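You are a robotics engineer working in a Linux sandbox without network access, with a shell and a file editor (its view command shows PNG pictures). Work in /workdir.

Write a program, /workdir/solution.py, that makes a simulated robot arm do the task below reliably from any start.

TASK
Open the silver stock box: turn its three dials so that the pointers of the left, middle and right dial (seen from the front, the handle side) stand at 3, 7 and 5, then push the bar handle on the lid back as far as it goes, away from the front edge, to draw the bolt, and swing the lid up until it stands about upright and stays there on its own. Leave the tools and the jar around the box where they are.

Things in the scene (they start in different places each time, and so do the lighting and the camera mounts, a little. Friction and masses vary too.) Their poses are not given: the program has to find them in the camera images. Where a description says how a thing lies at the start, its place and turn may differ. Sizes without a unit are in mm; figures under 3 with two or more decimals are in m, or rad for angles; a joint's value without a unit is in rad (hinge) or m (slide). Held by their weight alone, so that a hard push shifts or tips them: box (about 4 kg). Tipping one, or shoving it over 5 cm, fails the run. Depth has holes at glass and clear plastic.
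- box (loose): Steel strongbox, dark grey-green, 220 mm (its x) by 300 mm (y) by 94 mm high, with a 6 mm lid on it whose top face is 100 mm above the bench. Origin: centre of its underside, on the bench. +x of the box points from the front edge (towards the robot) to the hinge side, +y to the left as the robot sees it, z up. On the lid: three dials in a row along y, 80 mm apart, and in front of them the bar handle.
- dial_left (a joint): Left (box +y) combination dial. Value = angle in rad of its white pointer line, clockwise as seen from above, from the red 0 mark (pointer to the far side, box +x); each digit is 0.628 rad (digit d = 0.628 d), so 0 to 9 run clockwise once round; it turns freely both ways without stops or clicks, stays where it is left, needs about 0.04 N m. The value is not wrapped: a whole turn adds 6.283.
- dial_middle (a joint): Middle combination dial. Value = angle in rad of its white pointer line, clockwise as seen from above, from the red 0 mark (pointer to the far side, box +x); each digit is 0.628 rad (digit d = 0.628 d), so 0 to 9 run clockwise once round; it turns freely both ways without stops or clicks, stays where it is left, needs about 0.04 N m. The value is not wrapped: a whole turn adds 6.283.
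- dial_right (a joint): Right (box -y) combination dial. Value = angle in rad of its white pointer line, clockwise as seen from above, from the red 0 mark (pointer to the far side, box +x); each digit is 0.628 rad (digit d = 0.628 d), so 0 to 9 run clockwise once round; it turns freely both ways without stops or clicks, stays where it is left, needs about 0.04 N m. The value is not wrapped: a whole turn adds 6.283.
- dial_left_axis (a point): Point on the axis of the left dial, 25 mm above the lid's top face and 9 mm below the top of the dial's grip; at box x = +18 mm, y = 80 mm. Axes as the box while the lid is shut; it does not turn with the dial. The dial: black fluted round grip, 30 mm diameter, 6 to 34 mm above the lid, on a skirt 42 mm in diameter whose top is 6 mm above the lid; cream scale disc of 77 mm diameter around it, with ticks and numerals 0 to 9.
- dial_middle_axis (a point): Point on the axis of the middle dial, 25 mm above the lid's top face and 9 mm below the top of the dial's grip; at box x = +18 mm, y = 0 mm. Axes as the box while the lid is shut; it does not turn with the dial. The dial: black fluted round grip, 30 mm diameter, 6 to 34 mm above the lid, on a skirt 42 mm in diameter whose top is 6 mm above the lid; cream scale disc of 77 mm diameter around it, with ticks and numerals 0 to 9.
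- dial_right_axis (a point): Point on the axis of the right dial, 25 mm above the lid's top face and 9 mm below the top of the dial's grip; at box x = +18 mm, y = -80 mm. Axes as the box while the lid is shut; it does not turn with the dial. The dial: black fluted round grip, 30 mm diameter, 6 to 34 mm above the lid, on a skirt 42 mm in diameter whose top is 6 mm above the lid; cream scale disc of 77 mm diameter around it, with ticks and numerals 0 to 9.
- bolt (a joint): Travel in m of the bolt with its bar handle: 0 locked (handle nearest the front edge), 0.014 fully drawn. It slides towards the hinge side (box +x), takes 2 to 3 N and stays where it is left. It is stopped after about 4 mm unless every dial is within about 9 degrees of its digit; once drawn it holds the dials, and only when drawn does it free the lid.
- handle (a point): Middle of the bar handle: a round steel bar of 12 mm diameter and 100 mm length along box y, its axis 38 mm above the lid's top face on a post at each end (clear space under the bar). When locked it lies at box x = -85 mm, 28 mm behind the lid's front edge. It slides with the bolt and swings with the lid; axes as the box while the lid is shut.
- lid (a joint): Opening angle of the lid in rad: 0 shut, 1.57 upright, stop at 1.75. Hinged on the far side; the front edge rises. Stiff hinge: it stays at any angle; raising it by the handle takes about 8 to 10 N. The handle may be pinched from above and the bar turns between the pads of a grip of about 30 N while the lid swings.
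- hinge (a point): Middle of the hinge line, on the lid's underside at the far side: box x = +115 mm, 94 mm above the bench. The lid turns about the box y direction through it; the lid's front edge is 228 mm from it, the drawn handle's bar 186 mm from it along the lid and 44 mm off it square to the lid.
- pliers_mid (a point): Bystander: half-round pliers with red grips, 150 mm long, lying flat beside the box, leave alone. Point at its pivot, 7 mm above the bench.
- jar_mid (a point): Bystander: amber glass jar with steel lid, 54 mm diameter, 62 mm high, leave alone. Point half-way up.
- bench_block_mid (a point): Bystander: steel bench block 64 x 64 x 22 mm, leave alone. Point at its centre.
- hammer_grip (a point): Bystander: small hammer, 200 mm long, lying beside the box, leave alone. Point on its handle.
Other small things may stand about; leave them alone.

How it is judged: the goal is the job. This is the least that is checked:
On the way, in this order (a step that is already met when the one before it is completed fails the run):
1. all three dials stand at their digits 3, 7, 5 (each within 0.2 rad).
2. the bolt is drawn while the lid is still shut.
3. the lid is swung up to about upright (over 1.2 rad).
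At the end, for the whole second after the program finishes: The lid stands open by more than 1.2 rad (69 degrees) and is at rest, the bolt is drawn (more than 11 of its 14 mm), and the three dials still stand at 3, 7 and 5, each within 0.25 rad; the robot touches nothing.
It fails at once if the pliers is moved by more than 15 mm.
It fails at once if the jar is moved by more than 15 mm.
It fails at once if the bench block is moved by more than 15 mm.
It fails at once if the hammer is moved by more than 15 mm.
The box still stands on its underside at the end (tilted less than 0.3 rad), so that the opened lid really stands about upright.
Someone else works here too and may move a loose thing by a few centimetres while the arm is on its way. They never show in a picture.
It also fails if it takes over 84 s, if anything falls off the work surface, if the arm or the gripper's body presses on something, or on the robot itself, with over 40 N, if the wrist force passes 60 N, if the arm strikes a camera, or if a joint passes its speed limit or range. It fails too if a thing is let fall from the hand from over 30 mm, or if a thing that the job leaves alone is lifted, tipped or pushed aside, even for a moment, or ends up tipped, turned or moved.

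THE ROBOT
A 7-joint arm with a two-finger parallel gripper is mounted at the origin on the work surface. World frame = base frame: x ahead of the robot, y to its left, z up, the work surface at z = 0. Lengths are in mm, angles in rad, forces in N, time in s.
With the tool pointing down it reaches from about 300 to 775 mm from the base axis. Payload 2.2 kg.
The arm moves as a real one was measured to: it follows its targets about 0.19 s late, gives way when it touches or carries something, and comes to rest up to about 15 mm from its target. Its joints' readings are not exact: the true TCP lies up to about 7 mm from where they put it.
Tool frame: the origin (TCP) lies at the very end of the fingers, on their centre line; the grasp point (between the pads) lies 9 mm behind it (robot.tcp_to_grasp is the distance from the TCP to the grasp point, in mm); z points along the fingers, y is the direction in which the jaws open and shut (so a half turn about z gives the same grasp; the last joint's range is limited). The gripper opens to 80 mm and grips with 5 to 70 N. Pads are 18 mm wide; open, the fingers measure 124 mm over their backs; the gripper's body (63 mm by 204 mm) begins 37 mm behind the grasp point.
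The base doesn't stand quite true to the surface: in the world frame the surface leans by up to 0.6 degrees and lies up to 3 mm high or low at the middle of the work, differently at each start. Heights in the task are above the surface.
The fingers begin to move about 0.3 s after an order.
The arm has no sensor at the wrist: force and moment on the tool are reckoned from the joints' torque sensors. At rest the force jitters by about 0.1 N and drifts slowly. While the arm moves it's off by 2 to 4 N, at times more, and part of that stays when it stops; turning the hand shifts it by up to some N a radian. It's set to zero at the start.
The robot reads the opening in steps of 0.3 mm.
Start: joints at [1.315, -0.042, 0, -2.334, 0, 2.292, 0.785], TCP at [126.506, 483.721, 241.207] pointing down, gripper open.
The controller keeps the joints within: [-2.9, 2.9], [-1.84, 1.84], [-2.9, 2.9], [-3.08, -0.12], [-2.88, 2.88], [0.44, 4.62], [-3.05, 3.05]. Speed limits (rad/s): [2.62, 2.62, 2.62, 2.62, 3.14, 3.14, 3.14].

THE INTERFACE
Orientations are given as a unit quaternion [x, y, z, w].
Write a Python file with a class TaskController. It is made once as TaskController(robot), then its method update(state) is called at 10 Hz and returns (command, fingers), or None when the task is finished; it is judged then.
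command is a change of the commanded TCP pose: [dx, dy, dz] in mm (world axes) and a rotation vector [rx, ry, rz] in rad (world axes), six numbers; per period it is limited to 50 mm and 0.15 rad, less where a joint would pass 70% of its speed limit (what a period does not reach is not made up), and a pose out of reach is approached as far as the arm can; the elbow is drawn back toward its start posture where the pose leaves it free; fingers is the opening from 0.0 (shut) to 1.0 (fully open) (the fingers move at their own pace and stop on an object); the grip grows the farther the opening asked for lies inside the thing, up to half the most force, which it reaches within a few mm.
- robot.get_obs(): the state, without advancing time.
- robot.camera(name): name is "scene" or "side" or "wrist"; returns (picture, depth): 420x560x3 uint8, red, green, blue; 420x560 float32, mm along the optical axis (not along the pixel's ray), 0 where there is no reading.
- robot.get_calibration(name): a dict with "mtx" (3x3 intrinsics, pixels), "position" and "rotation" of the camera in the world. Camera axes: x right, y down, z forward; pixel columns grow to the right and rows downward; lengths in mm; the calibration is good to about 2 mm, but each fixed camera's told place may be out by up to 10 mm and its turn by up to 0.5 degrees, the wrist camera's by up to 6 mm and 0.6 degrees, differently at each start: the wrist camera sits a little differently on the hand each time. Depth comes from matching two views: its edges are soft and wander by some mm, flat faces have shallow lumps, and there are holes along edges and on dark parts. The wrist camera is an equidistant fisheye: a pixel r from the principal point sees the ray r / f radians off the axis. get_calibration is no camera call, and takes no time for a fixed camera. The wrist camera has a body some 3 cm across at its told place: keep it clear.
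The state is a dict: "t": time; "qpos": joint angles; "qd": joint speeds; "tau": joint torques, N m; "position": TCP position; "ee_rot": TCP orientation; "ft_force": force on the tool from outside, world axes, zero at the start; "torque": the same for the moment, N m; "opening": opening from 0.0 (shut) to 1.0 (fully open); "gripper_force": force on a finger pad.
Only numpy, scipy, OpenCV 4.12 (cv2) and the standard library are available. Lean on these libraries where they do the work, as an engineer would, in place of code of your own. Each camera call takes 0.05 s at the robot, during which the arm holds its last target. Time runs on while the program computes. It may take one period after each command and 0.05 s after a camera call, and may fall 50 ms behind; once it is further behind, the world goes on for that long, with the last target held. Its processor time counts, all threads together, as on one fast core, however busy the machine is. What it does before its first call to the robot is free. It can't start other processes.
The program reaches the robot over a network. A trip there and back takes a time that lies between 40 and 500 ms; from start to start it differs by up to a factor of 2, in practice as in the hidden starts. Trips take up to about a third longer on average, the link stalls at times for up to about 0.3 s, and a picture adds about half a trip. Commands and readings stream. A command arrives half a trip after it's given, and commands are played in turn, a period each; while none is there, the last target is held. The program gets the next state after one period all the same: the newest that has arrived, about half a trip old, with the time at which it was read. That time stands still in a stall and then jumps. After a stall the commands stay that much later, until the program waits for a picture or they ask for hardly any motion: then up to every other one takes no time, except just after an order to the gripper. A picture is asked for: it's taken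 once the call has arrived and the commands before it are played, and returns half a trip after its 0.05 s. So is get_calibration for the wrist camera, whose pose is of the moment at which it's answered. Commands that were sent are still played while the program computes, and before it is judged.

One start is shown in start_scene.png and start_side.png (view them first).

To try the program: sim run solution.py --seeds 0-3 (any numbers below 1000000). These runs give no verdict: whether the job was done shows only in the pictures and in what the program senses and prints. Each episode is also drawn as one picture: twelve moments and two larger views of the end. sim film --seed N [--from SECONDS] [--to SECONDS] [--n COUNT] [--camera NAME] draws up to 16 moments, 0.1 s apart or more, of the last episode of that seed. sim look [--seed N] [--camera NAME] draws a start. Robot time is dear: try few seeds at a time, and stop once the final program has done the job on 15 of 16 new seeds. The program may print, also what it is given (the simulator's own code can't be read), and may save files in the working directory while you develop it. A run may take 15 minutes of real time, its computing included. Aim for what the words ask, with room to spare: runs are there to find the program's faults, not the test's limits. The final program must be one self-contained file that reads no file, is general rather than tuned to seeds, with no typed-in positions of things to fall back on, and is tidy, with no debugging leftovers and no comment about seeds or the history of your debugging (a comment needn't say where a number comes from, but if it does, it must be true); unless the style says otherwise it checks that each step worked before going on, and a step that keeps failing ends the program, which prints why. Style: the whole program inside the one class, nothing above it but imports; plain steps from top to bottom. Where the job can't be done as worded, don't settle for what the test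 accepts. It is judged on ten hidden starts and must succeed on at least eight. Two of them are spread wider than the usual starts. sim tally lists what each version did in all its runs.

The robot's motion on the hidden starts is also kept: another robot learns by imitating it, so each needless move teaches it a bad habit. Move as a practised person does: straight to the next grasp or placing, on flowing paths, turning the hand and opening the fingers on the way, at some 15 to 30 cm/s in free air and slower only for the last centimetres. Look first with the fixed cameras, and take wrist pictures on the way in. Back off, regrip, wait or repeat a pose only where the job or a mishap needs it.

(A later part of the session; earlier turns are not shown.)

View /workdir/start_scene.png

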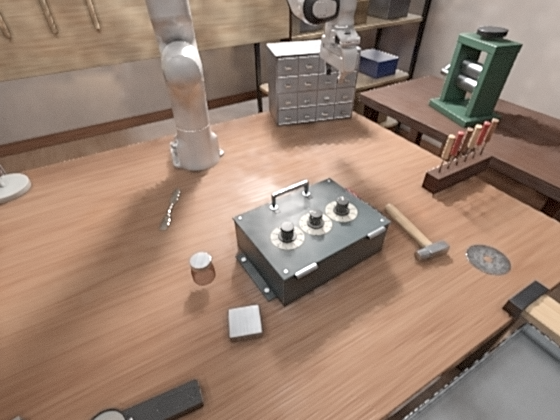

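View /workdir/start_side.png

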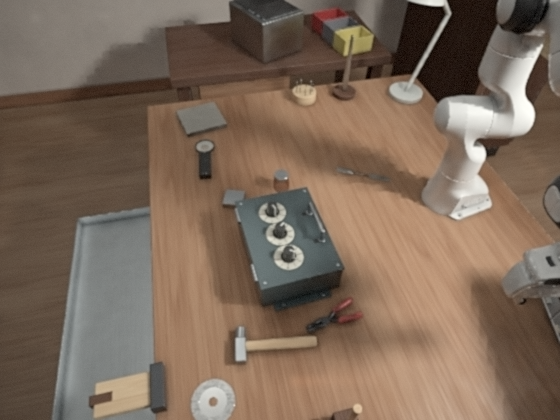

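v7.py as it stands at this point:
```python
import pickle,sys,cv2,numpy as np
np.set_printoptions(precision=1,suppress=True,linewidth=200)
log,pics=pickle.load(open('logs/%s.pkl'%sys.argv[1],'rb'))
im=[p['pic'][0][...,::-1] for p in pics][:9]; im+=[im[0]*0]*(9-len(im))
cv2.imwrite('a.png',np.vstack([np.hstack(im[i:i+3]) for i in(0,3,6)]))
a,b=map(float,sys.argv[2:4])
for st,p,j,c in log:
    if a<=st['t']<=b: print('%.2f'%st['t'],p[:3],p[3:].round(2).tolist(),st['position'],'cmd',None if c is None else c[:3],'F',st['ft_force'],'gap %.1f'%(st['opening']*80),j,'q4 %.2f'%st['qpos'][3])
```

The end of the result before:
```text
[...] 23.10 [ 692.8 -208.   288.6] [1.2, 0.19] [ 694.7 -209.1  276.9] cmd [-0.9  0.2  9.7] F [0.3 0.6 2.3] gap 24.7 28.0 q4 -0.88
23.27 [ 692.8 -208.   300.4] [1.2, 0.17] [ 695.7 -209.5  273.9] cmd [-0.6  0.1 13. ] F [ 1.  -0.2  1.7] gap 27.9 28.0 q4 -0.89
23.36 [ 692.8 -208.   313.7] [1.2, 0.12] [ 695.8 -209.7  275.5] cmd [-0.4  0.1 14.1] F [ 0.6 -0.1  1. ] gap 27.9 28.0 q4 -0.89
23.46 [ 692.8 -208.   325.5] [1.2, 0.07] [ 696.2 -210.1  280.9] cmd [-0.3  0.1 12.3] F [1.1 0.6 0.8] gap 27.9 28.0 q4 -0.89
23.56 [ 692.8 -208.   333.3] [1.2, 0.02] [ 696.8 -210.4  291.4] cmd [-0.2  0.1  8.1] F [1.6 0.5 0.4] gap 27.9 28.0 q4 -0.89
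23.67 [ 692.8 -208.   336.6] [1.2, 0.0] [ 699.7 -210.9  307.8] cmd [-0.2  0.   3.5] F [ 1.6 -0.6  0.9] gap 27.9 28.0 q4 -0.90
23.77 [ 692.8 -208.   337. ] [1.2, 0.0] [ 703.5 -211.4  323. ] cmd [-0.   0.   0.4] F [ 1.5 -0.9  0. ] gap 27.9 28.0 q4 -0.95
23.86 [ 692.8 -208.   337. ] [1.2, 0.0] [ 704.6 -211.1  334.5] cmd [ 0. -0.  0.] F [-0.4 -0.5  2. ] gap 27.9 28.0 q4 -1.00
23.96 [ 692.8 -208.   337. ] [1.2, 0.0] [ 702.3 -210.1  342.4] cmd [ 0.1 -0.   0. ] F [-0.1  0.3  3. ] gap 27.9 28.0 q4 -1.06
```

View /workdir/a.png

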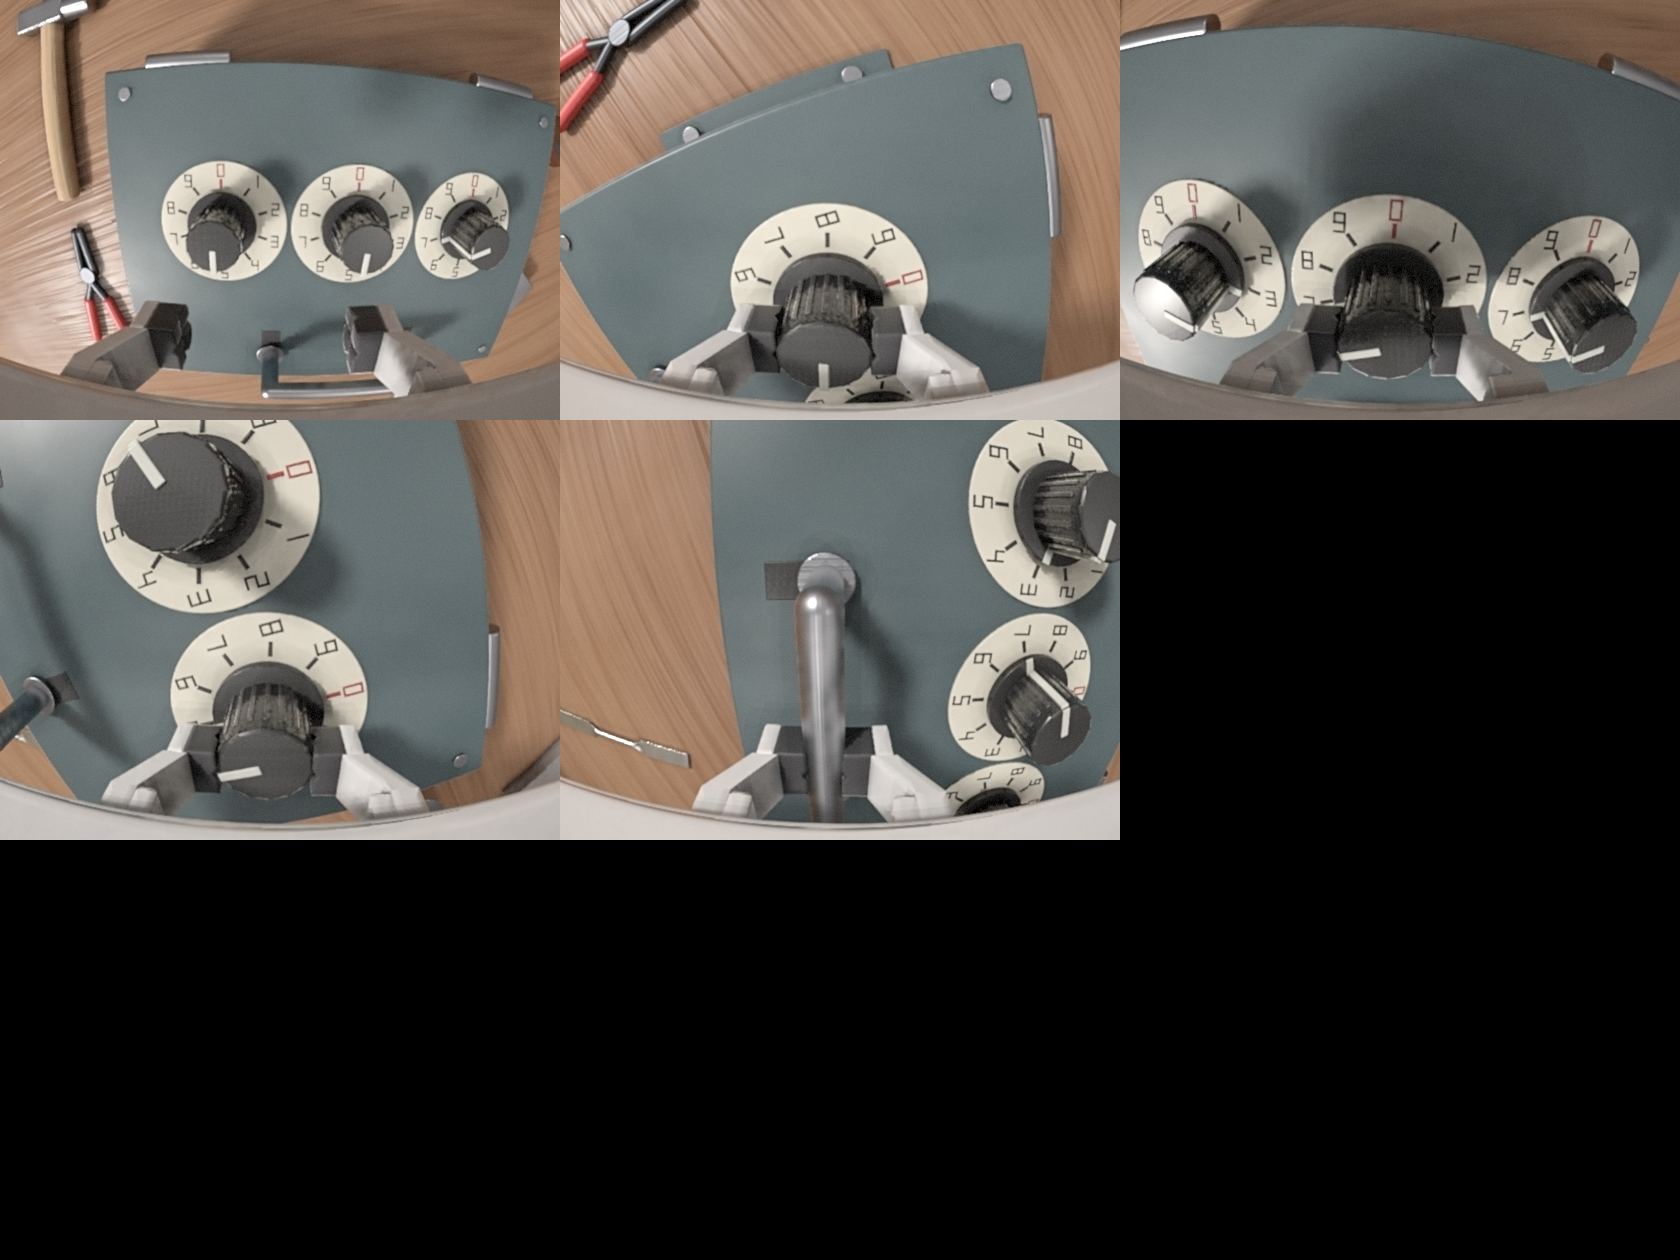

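```bash
cd /workdir; python3 -c "
import cv2,glob,numpy as np
cv2.imwrite('b.png',np.vstack([cv2.imread(f) for f in sorted(glob.glob('bolt_*'))]))"
```

View /workdir/b.png

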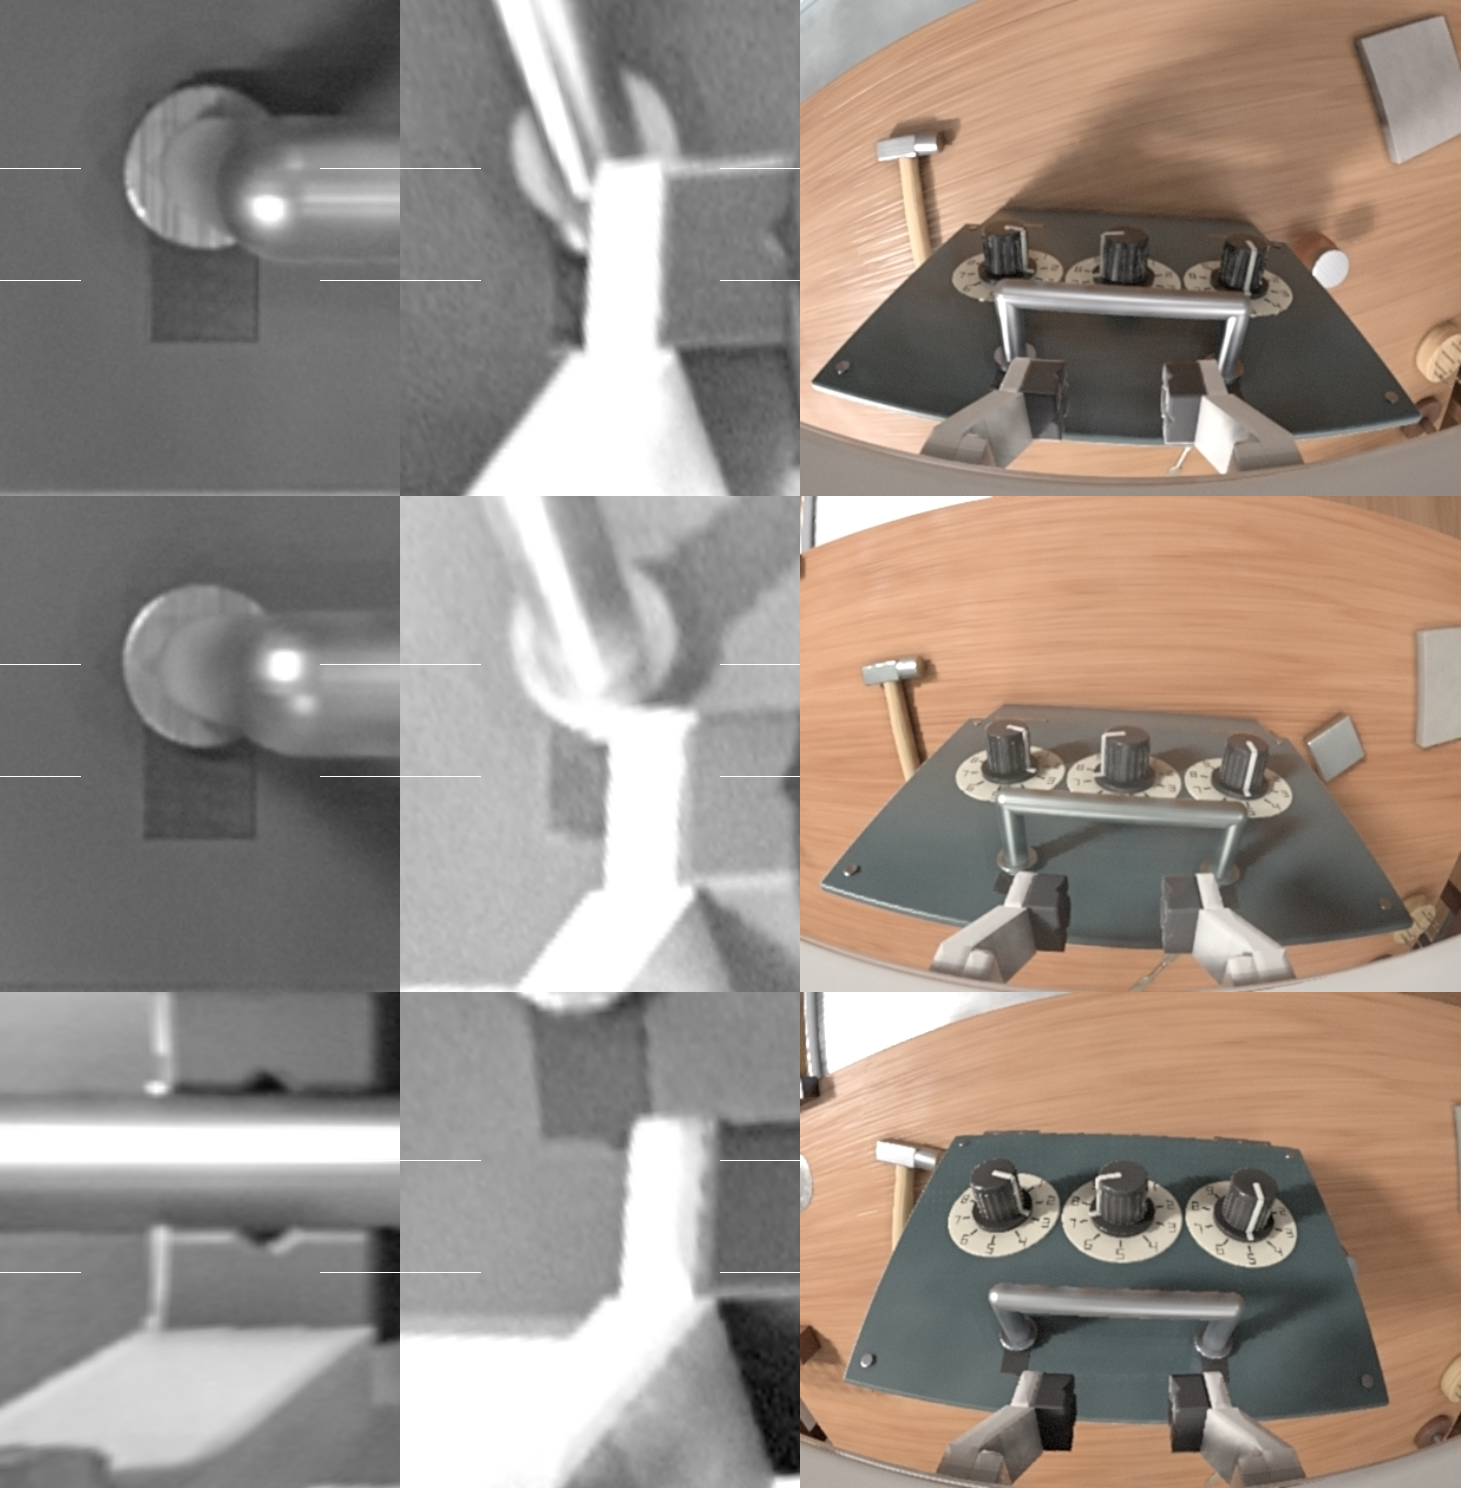

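```bash
cd /workdir; python3 v7.py 597_-13 17.5 28; sim film --seed 18 --from 18.5 --to 24.5 --n 12 --camera side
```

```text
17.57 [521.8 -16.6 130.2] [-1.78, 0.0] [514.6 -17.9 128.6] cmd [ 4.3 -0.7  1. ] F [ 3.3 -1.9  3.1] gap 10.9 0.0 q4 -2.35
17.68 [527.2 -17.5 130.2] [-1.78, 0.0] [514.6 -17.9 128.6] cmd [ 5.3 -0.9  0.7] F [ 3.2 -2.   3.2] gap 10.9 0.0 q4 -2.35
17.77 [531.5 -18.3 130.2] [-1.78, 0.0] [514.7 -17.9 128.8] cmd [ 4.3 -0.7  0.4] F [ 2.3 -1.5  0.3] gap 10.9 0.0 q4 -2.35
17.88 [533.6 -18.6 130.2] [-1.78, 0.0] [515.3 -18.  128.8] cmd [ 2.1 -0.3  0.3] F [ 2.2 -1.6 -0.6] gap 10.9 0.0 q4 -2.35
17.98 [533.9 -18.7 130.2] [-1.78, 0.0] [517.8 -18.5 128.9] cmd [ 0.2 -0.   0.2] F [ 1.7 -1.4 -1.7] gap 10.9 0.0 q4 -2.34
18.08 [533.9 -18.7 130.2] [-1.78, 0.0] [521.8 -19.2 128.9] cmd [-0.   0.   0.1] F [ 1.2 -2.1 -1.8] gap 10.9 0.0 q4 -2.32
18.18 [533.9 -18.7 130.2] [-1.78, 0.0] [525.1 -19.7 128.9] cmd [-0.   0.   0.1] F [ 0.8 -2.6 -1.8] gap 10.9 0.0 q4 -2.31
18.27 [533.9 -18.7 130.3] [-1.78, 0.0] [527.7 -20.2 129. ] cmd [ 0.  -0.   0.2] F [ 0.8 -2.7 -1.8] gap 10.9 0.0 q4 -2.30
18.53 [534.2 -18.7 131.6] [-1.78, 0.0] [528.3 -20.3 129. ] cmd [ 0.3 -0.   1.3] F [ 0.2 -2.8 -1.1] gap 10.9 0.0 q4 -2.29
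18.63 [535.  -18.9 134.8] [-1.78, 0.0] [528.3 -20.3 129. ] cmd [ 0.8 -0.1  3.2] F [ 0.3 -2.9 -1.2] gap 10.9 0.0 q4 -2.29
18.73 [536.5 -19.1 140.5] [-1.78, 0.0] [528.3 -20.3 129. ] cmd [ 1.5 -0.3  5.7] F [ 0.5 -3.  -2. ] gap 10.9 0.0 q4 -2.29
18.83 [539.  -19.5 148.5] [-1.78, 0.0] [528.3 -20.3 129. ] cmd [ 2.5 -0.4  8. ] F [ 0.8 -2.9 -3.5] gap 10.9 0.0 q4 -2.29
18.93 [542.6 -20.1 158.3] [-1.78, 0.0] [528.4 -20.3 129.1] cmd [ 3.5 -0.6  9.8] F [ 1.3 -2.5 -6.2] gap 10.9 0.0 q4 -2.29
19.03 [547.1 -20.9 168.9] [-1.78, 0.0] [528.4 -20.3 129.5] cmd [ 4.5 -0.8 10.6] F [ 0.8 -1.6 -7.4] gap 10.9 0.0 q4 -2.29
19.14 [552.3 -21.7 179.3] [-1.78, 0.0] [528.8 -20.5 131.4] cmd [ 5.2 -0.9 10.5] F [-2.3 -1.4 -6.5] gap 10.9 0.0 q4 -2.28
19.23 [558.1 -22.7 189.4] [-1.78, 0.01] [529.5 -20.7 134.7] cmd [ 5.7 -1.  10.2] F [-4.3 -1.8 -6.9] gap 10.9 0.0 q4 -2.26
19.33 [564.5 -23.8 199.1] [-1.78, 0.01] [532.1 -21.  141.3] cmd [ 6.3 -1.1  9.8] F [-3.2 -2.7 -8. ] gap 10.9 0.0 q4 -2.25
19.44 [571.4 -25.  208.4] [-1.78, 0.01] [536.7 -21.6 150.9] cmd [ 6.8 -1.2  9.4] F [-2.8 -3.2 -8.7] gap 10.9 0.0 q4 -2.22
19.53 [578.8 -26.2 217.2] [-1.78, 0.01] [541.7 -22.3 160. ] cmd [ 7.3 -1.3  8.9] F [ -2.7  -2.6 -10.1] gap 10.9 0.0 q4 -2.20
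19.64 [586.8 -27.6 225.5] [-1.78, 0.02] [548.3 -23.3 171.4] cmd [ 7.8 -1.3  8.4] F [-3.6 -3.2 -8.1] gap 10.9 0.0 q4 -2.17
19.73 [595.2 -29.  233.3] [-1.78, 0.02] [554.4 -24.2 181. ] cmd [ 8.3 -1.4  7.9] F [ -2.5  -2.2 -11. ] gap 10.9 0.0 q4 -2.14
19.83 [604.1 -30.5 240.6] [-1.78, 0.03] [561.  -25.3 191.6] cmd [ 8.7 -1.5  7.4] F [-2.5 -1.7 -9. ] gap 10.9 0.0 q4 -2.10
19.93 [613.3 -32.1 247.3] [-1.78, 0.03] [567.9 -26.6 202.6] cmd [ 9.1 -1.6  6.8] F [-0.5 -2.3 -9.9] gap 10.9 0.0 q4 -2.07
20.03 [622.9 -33.7 253.3] [-1.78, 0.03] [575.4 -28.  212.6] cmd [ 9.5 -1.6  6.2] F [ 0.4 -3.1 -9.8] gap 10.9 0.0 q4 -2.03
20.13 [632.9 -35.4 258.8] [-1.78, 0.04] [582.7 -29.4 221.4] cmd [ 9.8 -1.7  5.6] F [-1.3 -2.9 -8.6] gap 10.9 0.0 q4 -1.99
20.23 [643.1 -37.2 263.6] [-1.78, 0.05] [590.1 -30.8 229.4] cmd [10.1 -1.7  4.9] F [-1.7 -2.6 -9.3] gap 10.9 0.0 q4 -1.95
20.34 [653.6 -39.  267.8] [-1.78, 0.05] [598.7 -32.4 237.7] cmd [10.3 -1.8  4.3] F [-2.7 -3.3 -8.2] gap 10.9 0.0 q4 -1.90
20.44 [664.3 -40.8 271.3] [-1.78, 0.06] [607.2 -33.9 244.9] cmd [10.6 -1.8  3.6] F [-3.1 -1.7 -7.1] gap 10.9 0.0 q4 -1.85
20.53 [675.2 -42.7 274.2] [-1.78, 0.07] [615.5 -35.4 251.1] cmd [10.7 -1.9  2.9] F [-3.9 -1.3 -6.2] gap 10.9 0.0 q4 -1.80
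20.64 [686.2 -44.6 276.3] [-1.78, 0.07] [626.  -37.2 257.4] cmd [10.8 -1.9  2.2] F [-5.  -1.4 -6. ] gap 10.9 0.0 q4 -1.74
20.73 [697.4 -46.5 277.7] [-1.78, 0.08] [635.4 -38.6 261.7] cmd [11.  -1.9  1.5] F [-3.4 -0.9 -7.5] gap 10.9 0.0 q4 -1.68
20.83 [708.5 -48.4 278.5] [-1.78, 0.09] [645.8 -40.2 265.6] cmd [11.  -1.9  0.8] F [-3.1 -0.8 -5.5] gap 10.9 0.0 q4 -1.62
20.94 [719.5 -50.3 278.5] [-1.78, 0.1] [657.4 -41.9 269.1] cmd [10.8 -1.9  0.1] F [-4.2 -0.7 -5.6] gap 10.9 0.0 q4 -1.55
21.03 [729.4 -52.  278. ] [-1.78, 0.1] [667.3 -43.3 271.5] cmd [ 9.8 -1.7 -0.5] F [-3.6 -1.1 -7.1] gap 10.9 0.0 q4 -1.48
21.13 [737.4 -53.3 277.1] [-1.78, 0.11] [678.1 -45.  273.6] cmd [ 7.8 -1.3 -0.8] F [-4.  -1.8 -5.4] gap 10.9 0.0 q4 -1.40
21.23 [742.9 -54.3 276.3] [-1.78, 0.12] [688.9 -46.7 275.3] cmd [ 5.3 -0.9 -0.7] F [-3.8 -1.9 -3.8] gap 10.9 0.0 q4 -1.31
21.33 [746.  -54.8 275.8] [-1.78, 0.12] [699.2 -48.3 276.5] cmd [ 2.9 -0.5 -0.5] F [-3.2 -0.8 -3.2] gap 10.9 0.0 q4 -1.22
21.43 [747.2 -55.  275.6] [-1.78, 0.12] [709.  -49.8 277.2] cmd [ 1.  -0.2 -0.2] F [-4.2 -2.7 -3.1] gap 10.9 0.0 q4 -1.13
21.53 [747.3 -55.  275.6] [-1.78, 0.12] [717.2 -51.1 277.4] cmd [-0.1 -0.  -0. ] F [-4.6 -0.8 -1.1] gap 10.9 0.0 q4 -1.04
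21.63 [747.3 -55.  275.6] [-1.78, 0.12] [724.  -52.1 277.5] cmd [-0.2  0.   0. ] F [-3.2 -1.2 -0.8] gap 10.9 0.0 q4 -0.96
21.73 [747.3 -55.  275.6] [-1.78, 0.12] [728.8 -52.8 277.5] cmd [-0.1  0.  -0. ] F [-3.5 -1.1  0.2] gap 10.9 0.0 q4 -0.91
21.83 [746.5 -54.9 275.7] [-1.78, 0.12] [731.5 -53.2 277.5] cmd [-0.1 -0.  -3.6] F [-2.9 -0.9  0.6] gap 10.9 28.0 q4 -0.88
21.93 [741.8 -54.4 276.3] [-1.78, 0.12] [732.8 -53.3 277.5] cmd [-3.1  0.4 -1.6] F [-3.5 -0.6 -0.3] gap 10.9 28.0 q4 -0.86
22.03 [737.1 -53.8 276.8] [-1.78, 0.12] [733.3 -53.3 277.5] cmd [-3.7  0.4 -0.8] F [-3.8 -1.1  0.6] gap 10.9 28.0 q4 -0.86
22.13 [736.3 -53.7 276.9] [-1.78, 0.12] [733.3 -53.3 277.5] cmd [-0.1  0.  -0.8] F [-3.  -1.1  0.5] gap 10.9 28.0 q4 -0.86
22.23 [736.3 -53.7 277.3] [-1.78, 0.12] [733.4 -53.3 277.4] cmd [ 0.1 -0.   0.7] F [-3.7 -1.2  4.5] gap 11.8 28.0 q4 -0.86
22.33 [736.3 -53.7 280.7] [-1.78, 0.12] [736.9 -53.9 276.8] cmd [-1.5  0.2  6.1] F [ 2.3 -3.1  0.6] gap 19.5 28.0 q4 -0.88
22.43 [736.3 -53.7 288.5] [-1.78, 0.12] [739.9 -54.4 274.6] cmd [-0.9  0.1  9.6] F [ 3.2 -1.9  0.5] gap 26.7 28.0 q4 -0.89
22.53 [736.3 -53.7 300.3] [-1.78, 0.1] [740.1 -54.5 272.7] cmd [-0.6  0.1 12.9] F [ 2.8 -1.9 -0.9] gap 27.9 28.0 q4 -0.90
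22.63 [736.3 -53.7 313.6] [-1.78, 0.08] [740.1 -54.4 274.1] cmd [-0.4  0.  14.1] F [ 3.3 -2.5 -1.4] gap 27.9 28.0 q4 -0.90
22.73 [736.3 -53.7 325.4] [-1.78, 0.04] [740.6 -54.3 279.3] cmd [-0.3  0.  12.2] F [ 3.  -2.4 -2.7] gap 27.9 28.0 q4 -0.90
22.83 [736.3 -53.7 333.2] [-1.78, 0.02] [741.2 -54.2 289. ] cmd [-0.2  0.   8.1] F [ 2.9 -1.9 -1.3] gap 27.9 28.0 q4 -0.90
22.93 [736.3 -53.7 336.5] [-1.78, 0.0] [741.9 -54.2 302.9] cmd [-0.2  0.   3.5] F [ 4.  -2.8 -0.4] gap 27.9 28.0 q4 -0.90
23.03 [736.3 -53.7 336.9] [-1.78, -0.0] [741.5 -54.2 318.6] cmd [-0.2  0.   0.5] F [ 3.  -3.   0.3] gap 27.9 28.0 q4 -0.91
23.13 [736.3 -53.7 336.9] [-1.78, -0.0] [741.3 -54.2 332.2] cmd [-0.1  0.   0. ] F [ 2.7 -2.2 -1.1] gap 27.9 28.0 q4 -0.93
23.24 [736.3 -53.7 336.9] [-1.78, -0.0] [740.  -54.  341.2] cmd [-0.  0.  0.] F [ 2.6 -2.2 -0.6] gap 27.9 28.0 q4 -0.96
23.33 [736.3 -53.7 336.9] [-1.78, -0.0] [738.2 -53.8 344. ] cmd [ 0. -0.  0.] F [ 2.5 -2.2 -0.5] gap 27.9 28.0 q4 -0.98
23.75 [736.3 -53.7 336.9] [-1.75, -0.0] [736.  -53.5 339.8] cmd [ 0.1 -0.   0. ] F [ 2.1 -1.6 -0.6] gap 27.9 28.0 q4 -1.01
23.84 [736.3 -53.7 336.9] [-1.68, -0.0] [736.  -53.5 339.8] cmd [-0.  0.  0.] F [ 2.1 -1.6 -0.4] gap 27.9 28.0 q4 -1.01
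23.94 [736.3 -53.7 336.9] [-1.58, -0.0] [736.  -53.3 339.9] cmd [-0. -0.  0.] F [ 2.2 -1.9 -0.5] gap 27.9 28.0 q4 -1.01
24.04 [736.3 -53.7 336.9] [-1.45, -0.0] [736.1 -52.7 340. ] cmd [-0. -0.  0.] F [ 2.5 -2.1 -0.2] gap 27.9 28.0 q4 -1.01
24.14 [736.3 -53.7 336.9] [-1.31, -0.0] [736.1 -51.7 340. ] cmd [-0. -0.  0.] F [ 3.2 -2.4 -0.5] gap 27.9 28.0 q4 -1.01
24.25 [736.3 -53.7 336.9] [-1.18, -0.0] [736.2 -51.2 340. ] cmd [-0.  -0.1  0. ] F [ 3.1 -2.1 -1.3] gap 27.9 28.0 q4 -1.01
24.34 [736.3 -53.7 336.9] [-1.04, -0.0] [736.2 -51.3 340. ] cmd [-0.  -0.1  0. ] F [ 3.8 -2.4  0.6] gap 27.9 28.0 q4 -1.01
24.45 [736.3 -53.7 336.9] [-0.91, -0.0] [736.1 -51.7 340.2] cmd [-0.  -0.1 -0. ] F [2.1 0.  0.7] gap 27.9 28.0 q4 -1.01
24.55 [736.3 -53.7 336.9] [-0.78, -0.0] [736.1 -52.1 340.4] cmd [-0.  -0.1 -0. ] F [ 2.9 -1.5 -0.2] gap 27.9 28.0 q4 -1.01
24.65 [736.3 -53.7 336.9] [-0.64, -0.0] [736.1 -52.4 340.6] cmd [-0.  -0.1 -0. ] F [ 3.  -2.  -0.5] gap 27.9 28.0 q4 -1.01
24.74 [736.3 -53.7 336.9] [-0.51, -0.0] [736.1 -52.5 340.8] cmd [-0.  -0.1 -0. ] F [ 4.1 -1.8  0.4] gap 27.9 28.0 q4 -1.01
24.84 [736.3 -53.7 336.9] [-0.38, -0.0] [736.1 -52.5 341. ] cmd [-0.  -0.1 -0. ] F [ 4.4 -0.9  1.3] gap 27.9 28.0 q4 -1.01
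24.94 [736.3 -53.7 336.9] [-0.27, -0.0] [736.  -52.6 341.2] cmd [-0.  -0.1 -0. ] F [ 4.9 -1.3 -0.2] gap 27.9 28.0 q4 -1.01
25.04 [736.3 -53.7 336.9] [-0.2, -0.0] [736.  -52.6 341.3] cmd [-0.  -0.1 -0. ] F [ 4.4  0.2 -0.3] gap 27.9 28.0 q4 -1.01
25.14 [736.3 -53.7 336.9] [-0.18, -0.0] [735.9 -52.7 341.5] cmd [-0.  -0.1 -0. ] F [1.9 1.5 0.2] gap 27.9 28.0 q4 -1.01
25.24 [736.3 -53.7 336.9] [-0.17, -0.0] [735.9 -52.8 341.7] cmd [-0. -0. -0.] F [2.5 1.1 0.7] gap 27.9 28.0 q4 -1.01
25.34 [736.3 -53.7 336.9] [-0.17, -0.0] [735.9 -53.  341.8] cmd [-0. -0. -0.] F [1.9 0.8 0.2] gap 27.9 28.0 q4 -1.01
25.44 [736.3 -53.7 336.9] [-0.17, -0.0] [735.8 -53.1 341.8] cmd [-0. -0. -0.] F [ 1.7  0.8 -0.7] gap 27.9 28.0 q4 -1.01
25.54 [736.3 -53.7 336.9] [-0.17, -0.0] [735.8 -53.1 341.8] cmd [ 0. -0.  0.] F [2.  0.8 0.2] gap 27.9 28.0 q4 -1.01
25.64 [736.3 -53.7 336.9] [-0.17, -0.0] [735.8 -53.1 341.8] cmd [0. 0. 0.] F [1.7 0.7 0.4] gap 27.9 28.0 q4 -1.01
25.75 [736.3 -53.7 336.9] [-0.17, -0.0] [735.8 -53.1 341.8] cmd [ 0. -0.  0.] F [2.1 1.  0.8] gap 27.9 28.0 q4 -1.01
25.85 [736.3 -53.7 336.9] [-0.17, -0.0] [735.8 -53.4 341.8] cmd [0. 0. 0.] F [2.2 0.9 1. ] gap 27.9 28.0 q4 -1.01
25.95 [736.3 -53.7 336.9] [-0.17, -0.0] [735.7 -54.2 341.7] cmd [0. 0. 0.] F [2.8 0.7 0.5] gap 27.9 28.0 q4 -1.01
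26.05 [736.3 -53.7 336.9] [-0.17, -0.0] [735.7 -55.  341.5] cmd [0. 0. 0.] F [2.3 0.6 0.6] gap 27.9 28.0 q4 -1.01
26.14 [736.3 -53.7 336.9] [-0.17, -0.0] [735.7 -55.4 341.3] cmd None F [2.  1.  0.6] gap 27.9 28.0 q4 -1.01
picture: /workdir/pics/part_1_18.png
```

View /workdir/pics/part_1_18.png

```bash
cd /workdir; sim film --seed 18 --from 22 --to 27.6 --n 12 --camera wrist
```

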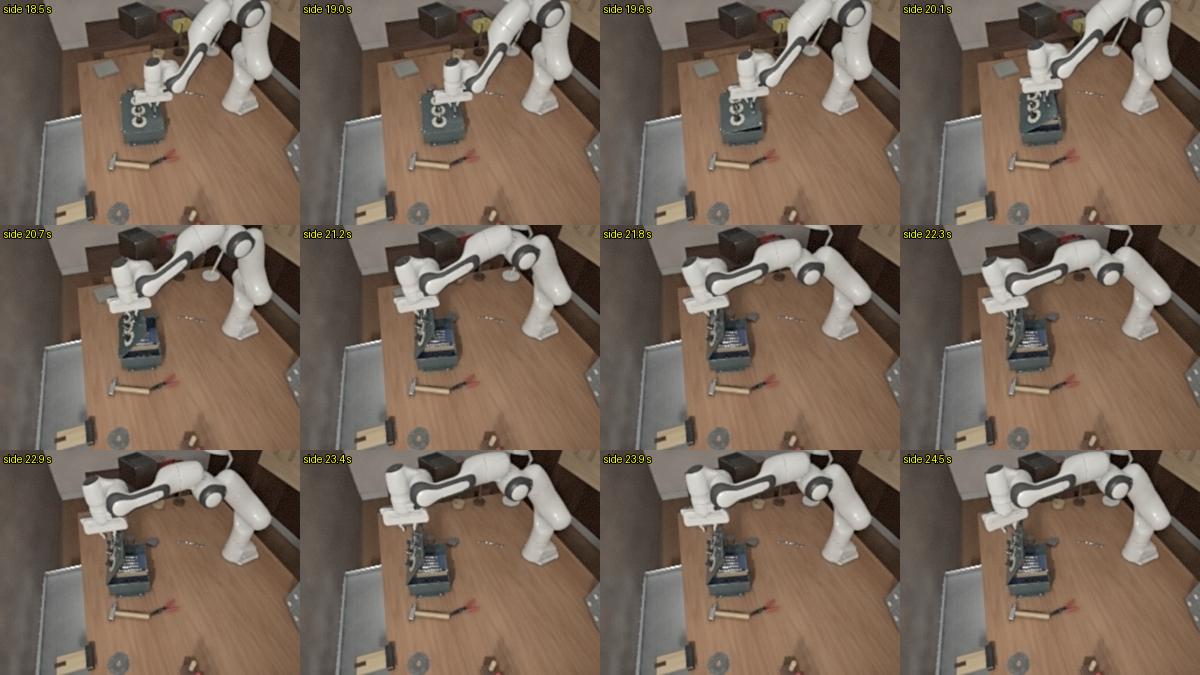

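```text
picture: /workdir/pics/part_2_18.png
```

View /workdir/pics/part_2_18.png

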